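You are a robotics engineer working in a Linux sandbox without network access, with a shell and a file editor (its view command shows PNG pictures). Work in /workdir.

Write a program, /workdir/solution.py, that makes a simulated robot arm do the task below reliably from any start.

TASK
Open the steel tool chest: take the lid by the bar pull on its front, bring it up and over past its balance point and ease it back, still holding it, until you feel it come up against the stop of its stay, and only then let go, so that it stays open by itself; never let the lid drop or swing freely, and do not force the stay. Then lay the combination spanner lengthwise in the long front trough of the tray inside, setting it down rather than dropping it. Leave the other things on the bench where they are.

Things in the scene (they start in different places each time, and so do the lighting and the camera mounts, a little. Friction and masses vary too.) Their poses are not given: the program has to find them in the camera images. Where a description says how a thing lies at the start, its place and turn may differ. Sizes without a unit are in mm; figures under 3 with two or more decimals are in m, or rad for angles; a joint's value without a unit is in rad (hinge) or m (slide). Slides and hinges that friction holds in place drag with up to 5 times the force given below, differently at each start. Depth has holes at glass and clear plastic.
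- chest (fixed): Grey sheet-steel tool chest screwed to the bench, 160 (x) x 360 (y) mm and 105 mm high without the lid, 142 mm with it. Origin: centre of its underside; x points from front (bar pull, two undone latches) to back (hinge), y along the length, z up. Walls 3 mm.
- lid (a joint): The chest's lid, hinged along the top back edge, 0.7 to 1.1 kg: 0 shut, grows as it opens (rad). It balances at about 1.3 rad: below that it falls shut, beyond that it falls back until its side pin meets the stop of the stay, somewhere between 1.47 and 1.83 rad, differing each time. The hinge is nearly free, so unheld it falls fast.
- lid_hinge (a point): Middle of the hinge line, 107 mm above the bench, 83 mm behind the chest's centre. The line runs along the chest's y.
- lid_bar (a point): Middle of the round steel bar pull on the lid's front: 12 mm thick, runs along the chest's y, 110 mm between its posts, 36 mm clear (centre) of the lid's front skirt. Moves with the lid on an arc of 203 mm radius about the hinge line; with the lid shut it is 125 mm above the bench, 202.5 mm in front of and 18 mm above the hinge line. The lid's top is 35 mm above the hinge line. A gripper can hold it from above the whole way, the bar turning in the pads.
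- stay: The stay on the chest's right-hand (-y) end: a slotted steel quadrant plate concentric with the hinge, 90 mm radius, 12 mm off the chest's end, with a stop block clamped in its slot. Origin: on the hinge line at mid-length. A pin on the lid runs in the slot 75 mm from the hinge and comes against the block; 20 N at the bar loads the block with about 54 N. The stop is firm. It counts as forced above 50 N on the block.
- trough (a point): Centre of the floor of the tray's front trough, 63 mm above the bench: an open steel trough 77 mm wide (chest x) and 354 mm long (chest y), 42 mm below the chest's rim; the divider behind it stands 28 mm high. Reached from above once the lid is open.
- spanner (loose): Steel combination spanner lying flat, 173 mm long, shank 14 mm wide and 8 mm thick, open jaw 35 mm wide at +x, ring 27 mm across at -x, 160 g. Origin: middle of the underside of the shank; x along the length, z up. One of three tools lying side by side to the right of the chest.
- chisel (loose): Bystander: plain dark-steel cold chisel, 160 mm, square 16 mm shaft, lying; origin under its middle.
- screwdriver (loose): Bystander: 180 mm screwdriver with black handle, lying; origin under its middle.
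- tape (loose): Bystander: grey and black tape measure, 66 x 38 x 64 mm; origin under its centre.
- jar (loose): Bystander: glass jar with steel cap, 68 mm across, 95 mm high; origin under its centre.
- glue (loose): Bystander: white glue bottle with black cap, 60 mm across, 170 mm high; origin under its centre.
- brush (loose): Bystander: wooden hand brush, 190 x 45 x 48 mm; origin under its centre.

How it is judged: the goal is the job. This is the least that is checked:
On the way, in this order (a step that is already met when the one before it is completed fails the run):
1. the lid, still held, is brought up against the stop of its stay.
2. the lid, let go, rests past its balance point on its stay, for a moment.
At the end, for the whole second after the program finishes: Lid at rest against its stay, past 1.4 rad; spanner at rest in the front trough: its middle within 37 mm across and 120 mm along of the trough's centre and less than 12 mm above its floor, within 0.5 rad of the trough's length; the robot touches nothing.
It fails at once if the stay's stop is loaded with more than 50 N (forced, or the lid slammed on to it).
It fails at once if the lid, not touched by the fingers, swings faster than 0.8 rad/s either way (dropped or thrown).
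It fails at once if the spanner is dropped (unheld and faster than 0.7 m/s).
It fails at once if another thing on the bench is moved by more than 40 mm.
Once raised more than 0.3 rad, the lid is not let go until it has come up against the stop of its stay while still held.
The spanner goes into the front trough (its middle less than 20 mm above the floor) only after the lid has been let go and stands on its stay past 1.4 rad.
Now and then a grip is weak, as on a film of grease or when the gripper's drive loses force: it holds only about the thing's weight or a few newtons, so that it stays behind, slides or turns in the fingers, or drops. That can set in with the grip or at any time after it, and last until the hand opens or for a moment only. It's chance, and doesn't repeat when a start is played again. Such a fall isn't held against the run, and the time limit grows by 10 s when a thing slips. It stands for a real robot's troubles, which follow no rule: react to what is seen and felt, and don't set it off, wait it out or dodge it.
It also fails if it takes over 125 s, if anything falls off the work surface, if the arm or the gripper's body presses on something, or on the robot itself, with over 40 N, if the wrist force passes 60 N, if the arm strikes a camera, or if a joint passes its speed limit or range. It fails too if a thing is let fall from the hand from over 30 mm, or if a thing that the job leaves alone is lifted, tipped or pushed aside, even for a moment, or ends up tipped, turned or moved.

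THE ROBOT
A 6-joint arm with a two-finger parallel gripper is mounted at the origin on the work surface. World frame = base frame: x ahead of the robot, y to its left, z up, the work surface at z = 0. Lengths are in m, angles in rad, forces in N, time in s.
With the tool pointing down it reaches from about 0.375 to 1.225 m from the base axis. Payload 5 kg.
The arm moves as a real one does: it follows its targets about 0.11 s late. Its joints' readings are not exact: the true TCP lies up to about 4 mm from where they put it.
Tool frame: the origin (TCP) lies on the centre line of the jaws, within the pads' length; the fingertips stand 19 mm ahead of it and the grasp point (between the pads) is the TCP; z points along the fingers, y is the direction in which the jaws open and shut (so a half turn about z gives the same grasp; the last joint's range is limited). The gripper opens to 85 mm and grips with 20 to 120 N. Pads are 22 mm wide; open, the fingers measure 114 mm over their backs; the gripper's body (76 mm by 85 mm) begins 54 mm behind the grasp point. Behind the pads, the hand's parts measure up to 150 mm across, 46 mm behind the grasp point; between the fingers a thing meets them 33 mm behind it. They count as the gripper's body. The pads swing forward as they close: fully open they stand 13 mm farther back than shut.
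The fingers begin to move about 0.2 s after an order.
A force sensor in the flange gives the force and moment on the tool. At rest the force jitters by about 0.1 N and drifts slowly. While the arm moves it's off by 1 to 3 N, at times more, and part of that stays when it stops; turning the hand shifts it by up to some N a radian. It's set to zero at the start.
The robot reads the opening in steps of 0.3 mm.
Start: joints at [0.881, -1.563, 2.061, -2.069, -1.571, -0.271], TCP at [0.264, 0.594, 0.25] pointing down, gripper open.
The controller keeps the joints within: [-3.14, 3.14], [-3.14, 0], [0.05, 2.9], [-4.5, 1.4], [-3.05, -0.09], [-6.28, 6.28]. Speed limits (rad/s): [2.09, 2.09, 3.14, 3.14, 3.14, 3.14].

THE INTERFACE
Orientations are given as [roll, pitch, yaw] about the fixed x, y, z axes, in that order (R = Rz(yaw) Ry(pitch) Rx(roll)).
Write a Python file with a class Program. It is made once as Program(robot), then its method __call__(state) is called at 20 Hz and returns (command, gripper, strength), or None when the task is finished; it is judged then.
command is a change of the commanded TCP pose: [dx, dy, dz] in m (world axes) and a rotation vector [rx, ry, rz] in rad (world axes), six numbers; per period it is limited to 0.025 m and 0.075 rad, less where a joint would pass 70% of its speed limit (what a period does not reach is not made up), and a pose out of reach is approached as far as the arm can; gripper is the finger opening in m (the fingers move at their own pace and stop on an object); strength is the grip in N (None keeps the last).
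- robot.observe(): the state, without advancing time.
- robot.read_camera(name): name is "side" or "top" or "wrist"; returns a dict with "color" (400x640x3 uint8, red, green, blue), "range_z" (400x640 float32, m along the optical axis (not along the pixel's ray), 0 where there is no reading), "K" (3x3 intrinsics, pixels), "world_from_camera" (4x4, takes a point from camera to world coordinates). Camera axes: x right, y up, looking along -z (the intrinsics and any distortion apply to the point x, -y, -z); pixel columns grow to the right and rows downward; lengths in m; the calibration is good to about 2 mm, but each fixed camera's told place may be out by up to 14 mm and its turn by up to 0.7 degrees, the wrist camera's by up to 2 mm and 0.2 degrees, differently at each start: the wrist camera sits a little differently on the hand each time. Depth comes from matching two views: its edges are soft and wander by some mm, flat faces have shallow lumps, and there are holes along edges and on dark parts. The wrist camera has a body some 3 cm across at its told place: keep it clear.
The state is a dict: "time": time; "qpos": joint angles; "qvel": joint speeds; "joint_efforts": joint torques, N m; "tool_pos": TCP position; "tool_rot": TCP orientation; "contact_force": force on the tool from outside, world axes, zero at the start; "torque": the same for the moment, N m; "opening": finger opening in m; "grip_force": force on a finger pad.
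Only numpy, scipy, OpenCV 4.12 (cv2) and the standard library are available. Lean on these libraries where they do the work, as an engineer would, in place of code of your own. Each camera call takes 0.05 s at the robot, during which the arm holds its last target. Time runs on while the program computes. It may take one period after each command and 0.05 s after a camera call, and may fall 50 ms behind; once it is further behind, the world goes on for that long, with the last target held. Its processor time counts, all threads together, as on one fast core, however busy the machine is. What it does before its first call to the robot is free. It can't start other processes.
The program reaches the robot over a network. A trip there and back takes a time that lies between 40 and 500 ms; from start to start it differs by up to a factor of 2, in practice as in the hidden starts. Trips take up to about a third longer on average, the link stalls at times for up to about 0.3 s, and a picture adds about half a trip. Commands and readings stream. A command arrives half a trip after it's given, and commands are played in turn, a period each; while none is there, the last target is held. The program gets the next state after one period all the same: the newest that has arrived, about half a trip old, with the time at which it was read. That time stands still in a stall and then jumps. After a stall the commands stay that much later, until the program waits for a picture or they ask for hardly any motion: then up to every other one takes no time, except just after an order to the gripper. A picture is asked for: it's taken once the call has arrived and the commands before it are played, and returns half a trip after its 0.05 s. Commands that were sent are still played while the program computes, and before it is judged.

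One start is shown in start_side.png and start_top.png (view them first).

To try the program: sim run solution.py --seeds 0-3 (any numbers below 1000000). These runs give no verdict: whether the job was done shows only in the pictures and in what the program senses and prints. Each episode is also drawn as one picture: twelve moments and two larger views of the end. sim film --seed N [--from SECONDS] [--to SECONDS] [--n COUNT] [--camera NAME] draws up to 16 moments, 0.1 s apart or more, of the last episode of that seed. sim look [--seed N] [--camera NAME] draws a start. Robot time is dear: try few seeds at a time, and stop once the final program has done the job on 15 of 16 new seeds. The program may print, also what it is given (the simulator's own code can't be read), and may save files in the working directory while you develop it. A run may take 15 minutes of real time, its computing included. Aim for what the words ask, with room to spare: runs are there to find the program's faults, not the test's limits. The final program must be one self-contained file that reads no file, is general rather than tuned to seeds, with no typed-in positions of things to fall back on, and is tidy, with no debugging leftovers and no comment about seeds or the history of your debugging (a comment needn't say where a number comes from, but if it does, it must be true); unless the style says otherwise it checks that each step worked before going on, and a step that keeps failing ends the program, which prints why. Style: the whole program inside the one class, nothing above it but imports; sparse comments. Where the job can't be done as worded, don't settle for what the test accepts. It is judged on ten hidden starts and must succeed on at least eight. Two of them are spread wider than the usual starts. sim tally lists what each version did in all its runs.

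View /workdir/start_side.png

View /workdir/start_top.png

```bash
cd /workdir; ls -la; sim --help; sim run --help; sim look --help; sim film --help; nproc; python3 -V
```

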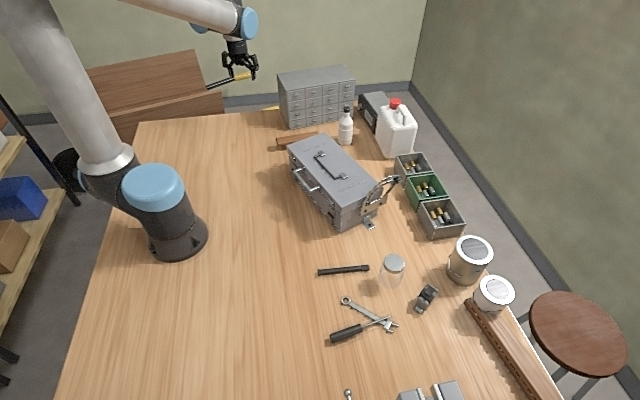

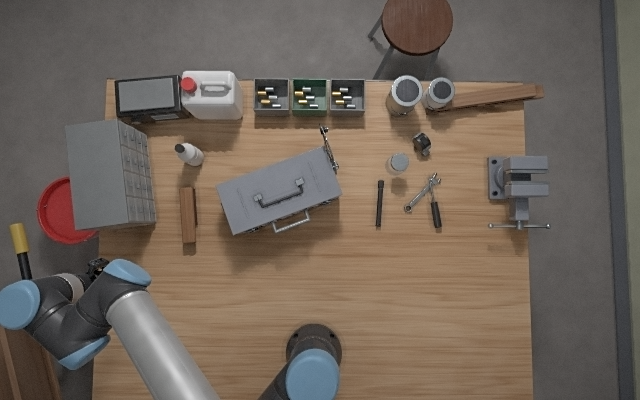

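```text
total 692
drwxr-xr-x  3 agent agent   4096 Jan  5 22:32 .
drwxr-xr-x 23 root  root    4096 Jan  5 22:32 ..
drwxr-xr-x  2 agent agent   4096 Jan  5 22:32 pics
-rw-r--r--  1 agent agent 362611 Jan  1  1970 start_side.png
-rw-r--r--  1 agent agent 329401 Jan  1  1970 start_top.png
usage: sim [-h] {run,look,film,tally} ...

positional arguments:
  {run,look,film,tally}

options:
  -h, --help            show this help message and exit
usage: sim run [-h] [--seeds SEEDS] [--film] program

positional arguments:
  program

options:
  -h, --help     show this help message and exit
  --seeds SEEDS
  --film
usage: sim look [-h] [--seed SEED] [--camera CAMERA]

options:
  -h, --help       show this help message and exit
  --seed SEED
  --camera CAMERA
usage: sim film [-h] [--seed SEED] [--from START] [--to STOP] [--n N]
                [--camera CAMERA]

options:
  -h, --help       show this help message and exit
  --seed SEED
  --from START
  --to STOP
  --n N
  --camera CAMERA
4
Python 3.13.15
```

```bash
cd /workdir; ls pics; python3 -c "
import cv2,numpy as np
a=cv2.imread('start_side.png')[240:360,290:450];b=cv2.imread('start_top.png')[130:250,340:500]
c=cv2.imread('start_side.png')[120:240,270:430];d=cv2.imread('start_top.png')[120:240,200:360]
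cv2.imwrite('z.png',cv2.resize(np.vstack([np.hstack([a,b]),np.hstack([c,d])]),None,fx=5,fy=5,interpolation=cv2.INTER_CUBIC))"; for s in 0 1 2 3 4 5; do sim look --seed $s --camera top; done; sim look --seed 0 --camera wrist; sim tally
```

View /workdir/z.png

```text
picture: /workdir/pics/look_1.png
picture: /workdir/pics/look_2.png
picture: /workdir/pics/look_3.png
picture: /workdir/pics/look_4.png
picture: /workdir/pics/look_5.png
picture: /workdir/pics/look_6.png
picture: /workdir/pics/look_7.png
no runs yet
```

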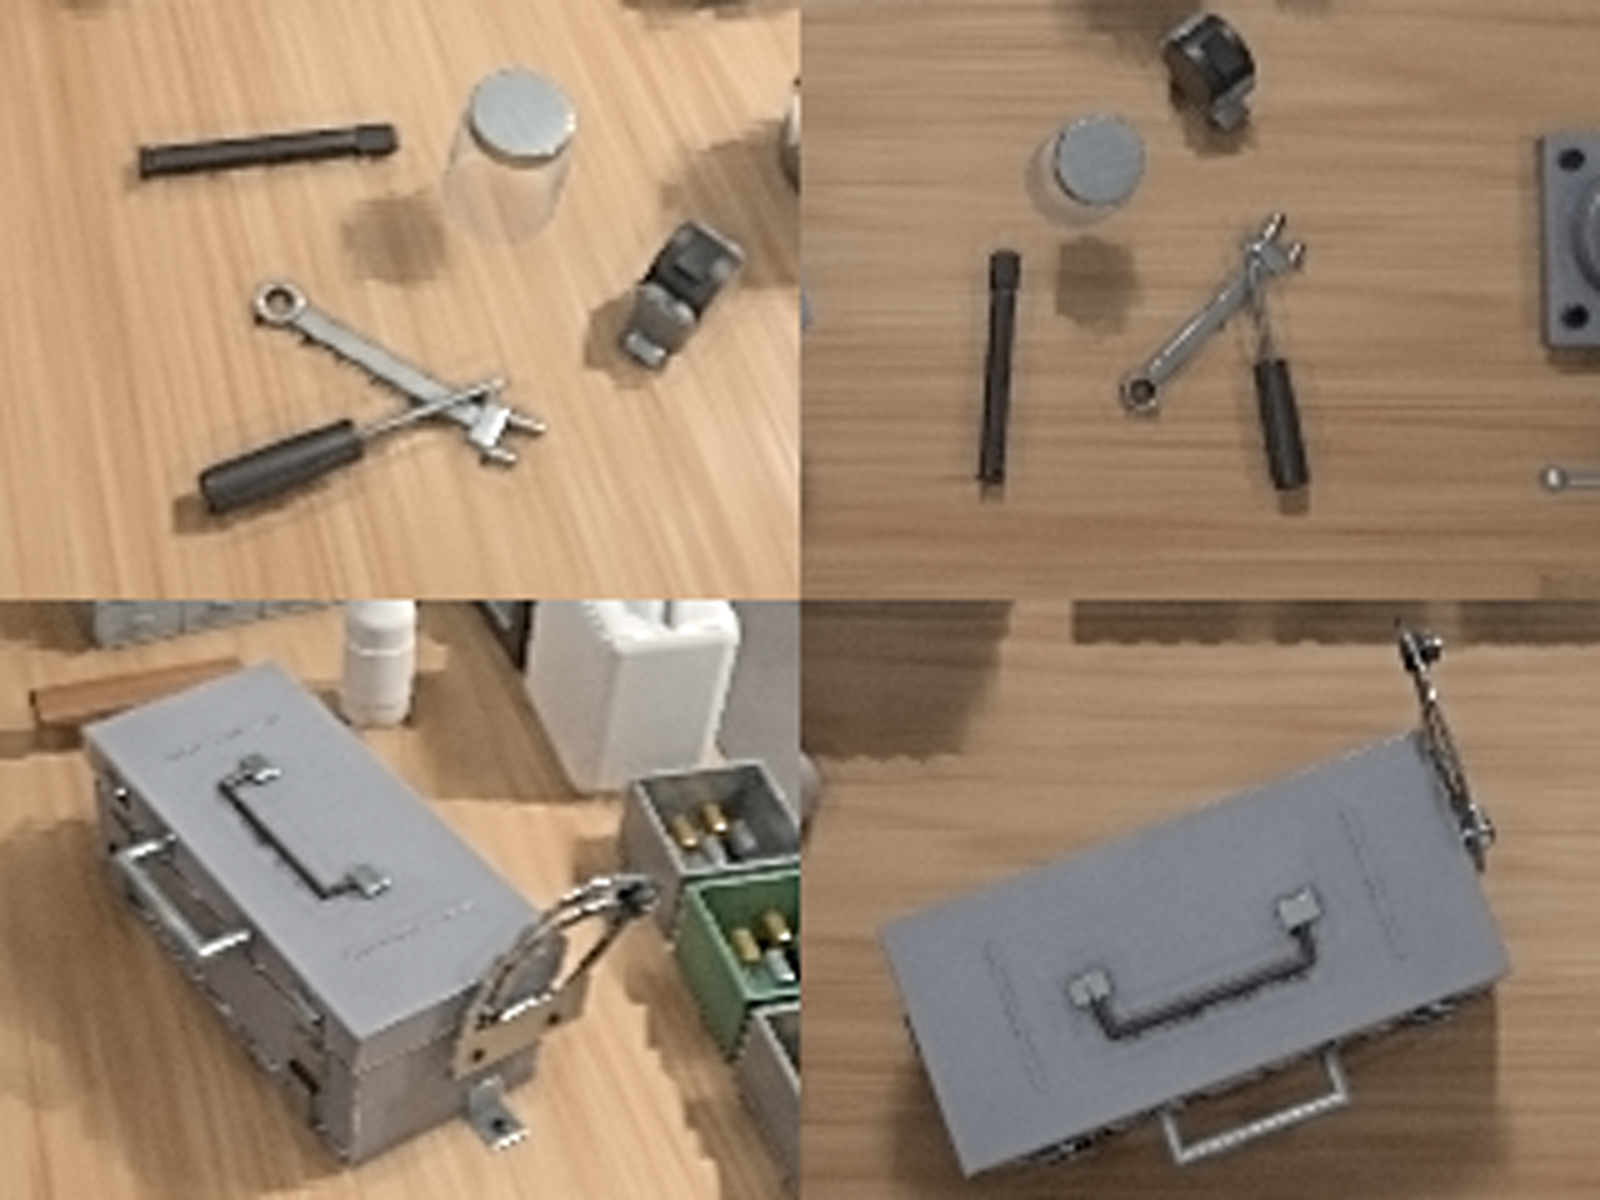

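```bash
cd /workdir; python3 -c "
import cv2,numpy as np
I=[cv2.imread(f'pics/look_{i}.png') for i in range(1,8)];print([i.shape for i in I])
cv2.imwrite('z.png',np.vstack([np.hstack(I[0:2]),np.hstack(I[2:4]),np.hstack(I[4:6])]))"
```

View /workdir/z.png

View /workdir/pics/look_7.png

```text
[(400, 640, 3), (400, 640, 3), (400, 640, 3), (400, 640, 3), (400, 640, 3), (400, 640, 3), (400, 640, 3)]
```

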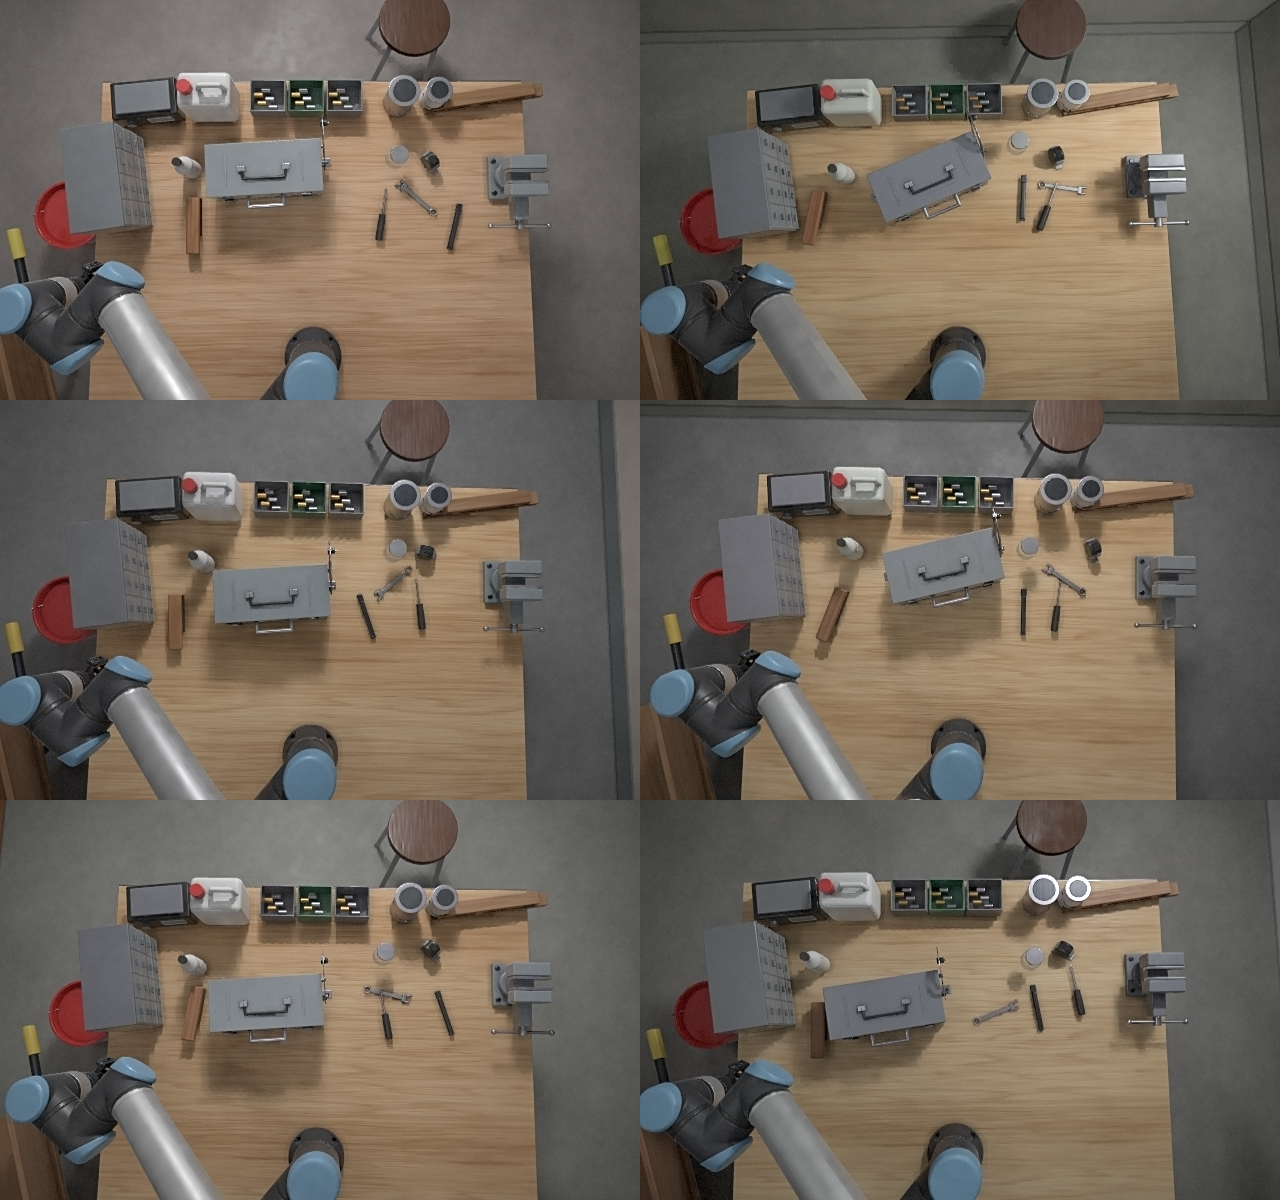

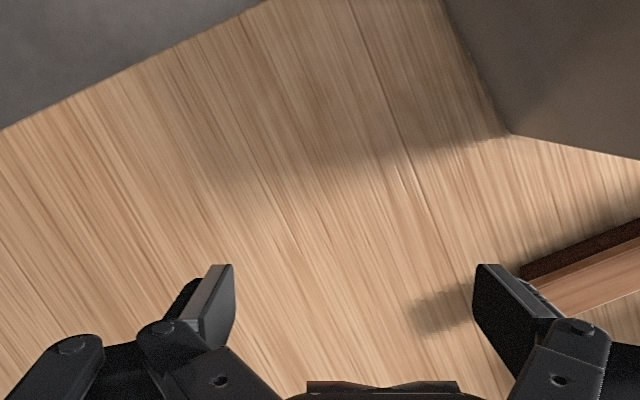

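```bash
cd /workdir; for s in $(seq 6 29); do sim look --seed $s --camera top >/dev/null; done; python3 -c "
import cv2,numpy as np
I=[cv2.resize(cv2.imread(f'pics/look_{i}.png')[110:270,270:510],None,fx=1.7,fy=1.7,interpolation=cv2.INTER_CUBIC) for i in range(8,32)]
for k,i in enumerate(I): cv2.putText(i,str(k+6),(5,260),0,0.8,(255,255,255),2)
cv2.imwrite('z.png',np.vstack([np.hstack(I[k:k+4]) for k in range(0,24,4)]))"
mkdir -p d; cat > p0.py <<'E'
import numpy as np, pickle
class Program:
    def __init__(s, robot): s.r=robot
    def __call__(s, st):
        o={n:s.r.read_camera(n) for n in ('top','side','wrist')}; o['st']=st
        pickle.dump(o,open('d/p0.pkl','wb'))
        np.set_printoptions(precision=4,suppress=True)
        print(st, s.r.observe()['time'])
        for n in ('top','side','wrist'): print(n,o[n].keys(),o[n]['K'],o[n]['world_from_camera'])
        return None
E
sim run p0.py --seeds 1
```

View /workdir/z.png

```text
seed 1: ran (2.73 s)
  peaks (forces smoothed over 0.04 s; joint_speed as a share of its limit): {'wrist_N': 0.03, 'joint_speed': 0.0}
  printed:
    {'time': 0.0, 'qpos': array([ 0.881 , -1.5633,  2.0612, -2.0688, -1.5708, -0.271 ]), 'qvel': array([-0.0002,  0.    , -0.0008,  0.0005,  0.0002,  0.001 ]), 'joint_efforts': array([  0.0109, -42.1737, -41.4554,  -4.1326,  -0.0017,   0.0051]), 'tool_pos': array([0.2643, 0.5938, 0.2503]), 'tool_rot': array([ 3.1416, -0.0001,  1.152 ]), 'contact_force': array([0., 0., 0.]), 'torque': array([0.0051, 0.0034, 0.0019]), 'grip_force': 0.0, 'opening': 0.085408} 1.2917
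    top dict_keys(['color', 'range_z', 'K', 'world_from_camera']) [[386.1926   0.     319.4528]
     [  0.     386.1926 199.3788]
     [  0.       0.       1.    ]] [[-0.0198  0.9958 -0.0892  0.3994]
     [-0.9998 -0.0205 -0.0064 -0.0068]
     [-0.0082  0.0891  0.996   1.3595]
     [ 0.      0.      0.      1.    ]]
    side dict_keys(['color', 'range_z', 'K', 'world_from_camera']) [[342.3148   0.     327.1878]
     [  0.     342.3148 201.3533]
     [  0.       0.       1.    ]] [[ 0.9664  0.2005 -0.1609  0.3371]
     [-0.2562  0.6972 -0.6696 -0.7865]
     [-0.0221  0.6883  0.7251  0.9273]
     [ 0.      0.      0.      1.    ]]
    wrist dict_keys(['color', 'range_z', 'K', 'world_from_camera']) [[396.9175   0.     318.0257]
     [  0.     396.9175 199.3914]
     [  0.       0.       1.    ]] [[ 0.9135  0.3929  0.1057  0.2797]
     [-0.4069  0.8812  0.2406  0.6599]
     [ 0.0014 -0.2628  0.9649  0.3728]
     [ 0.      0.      0.      1.    ]]
1 run
```

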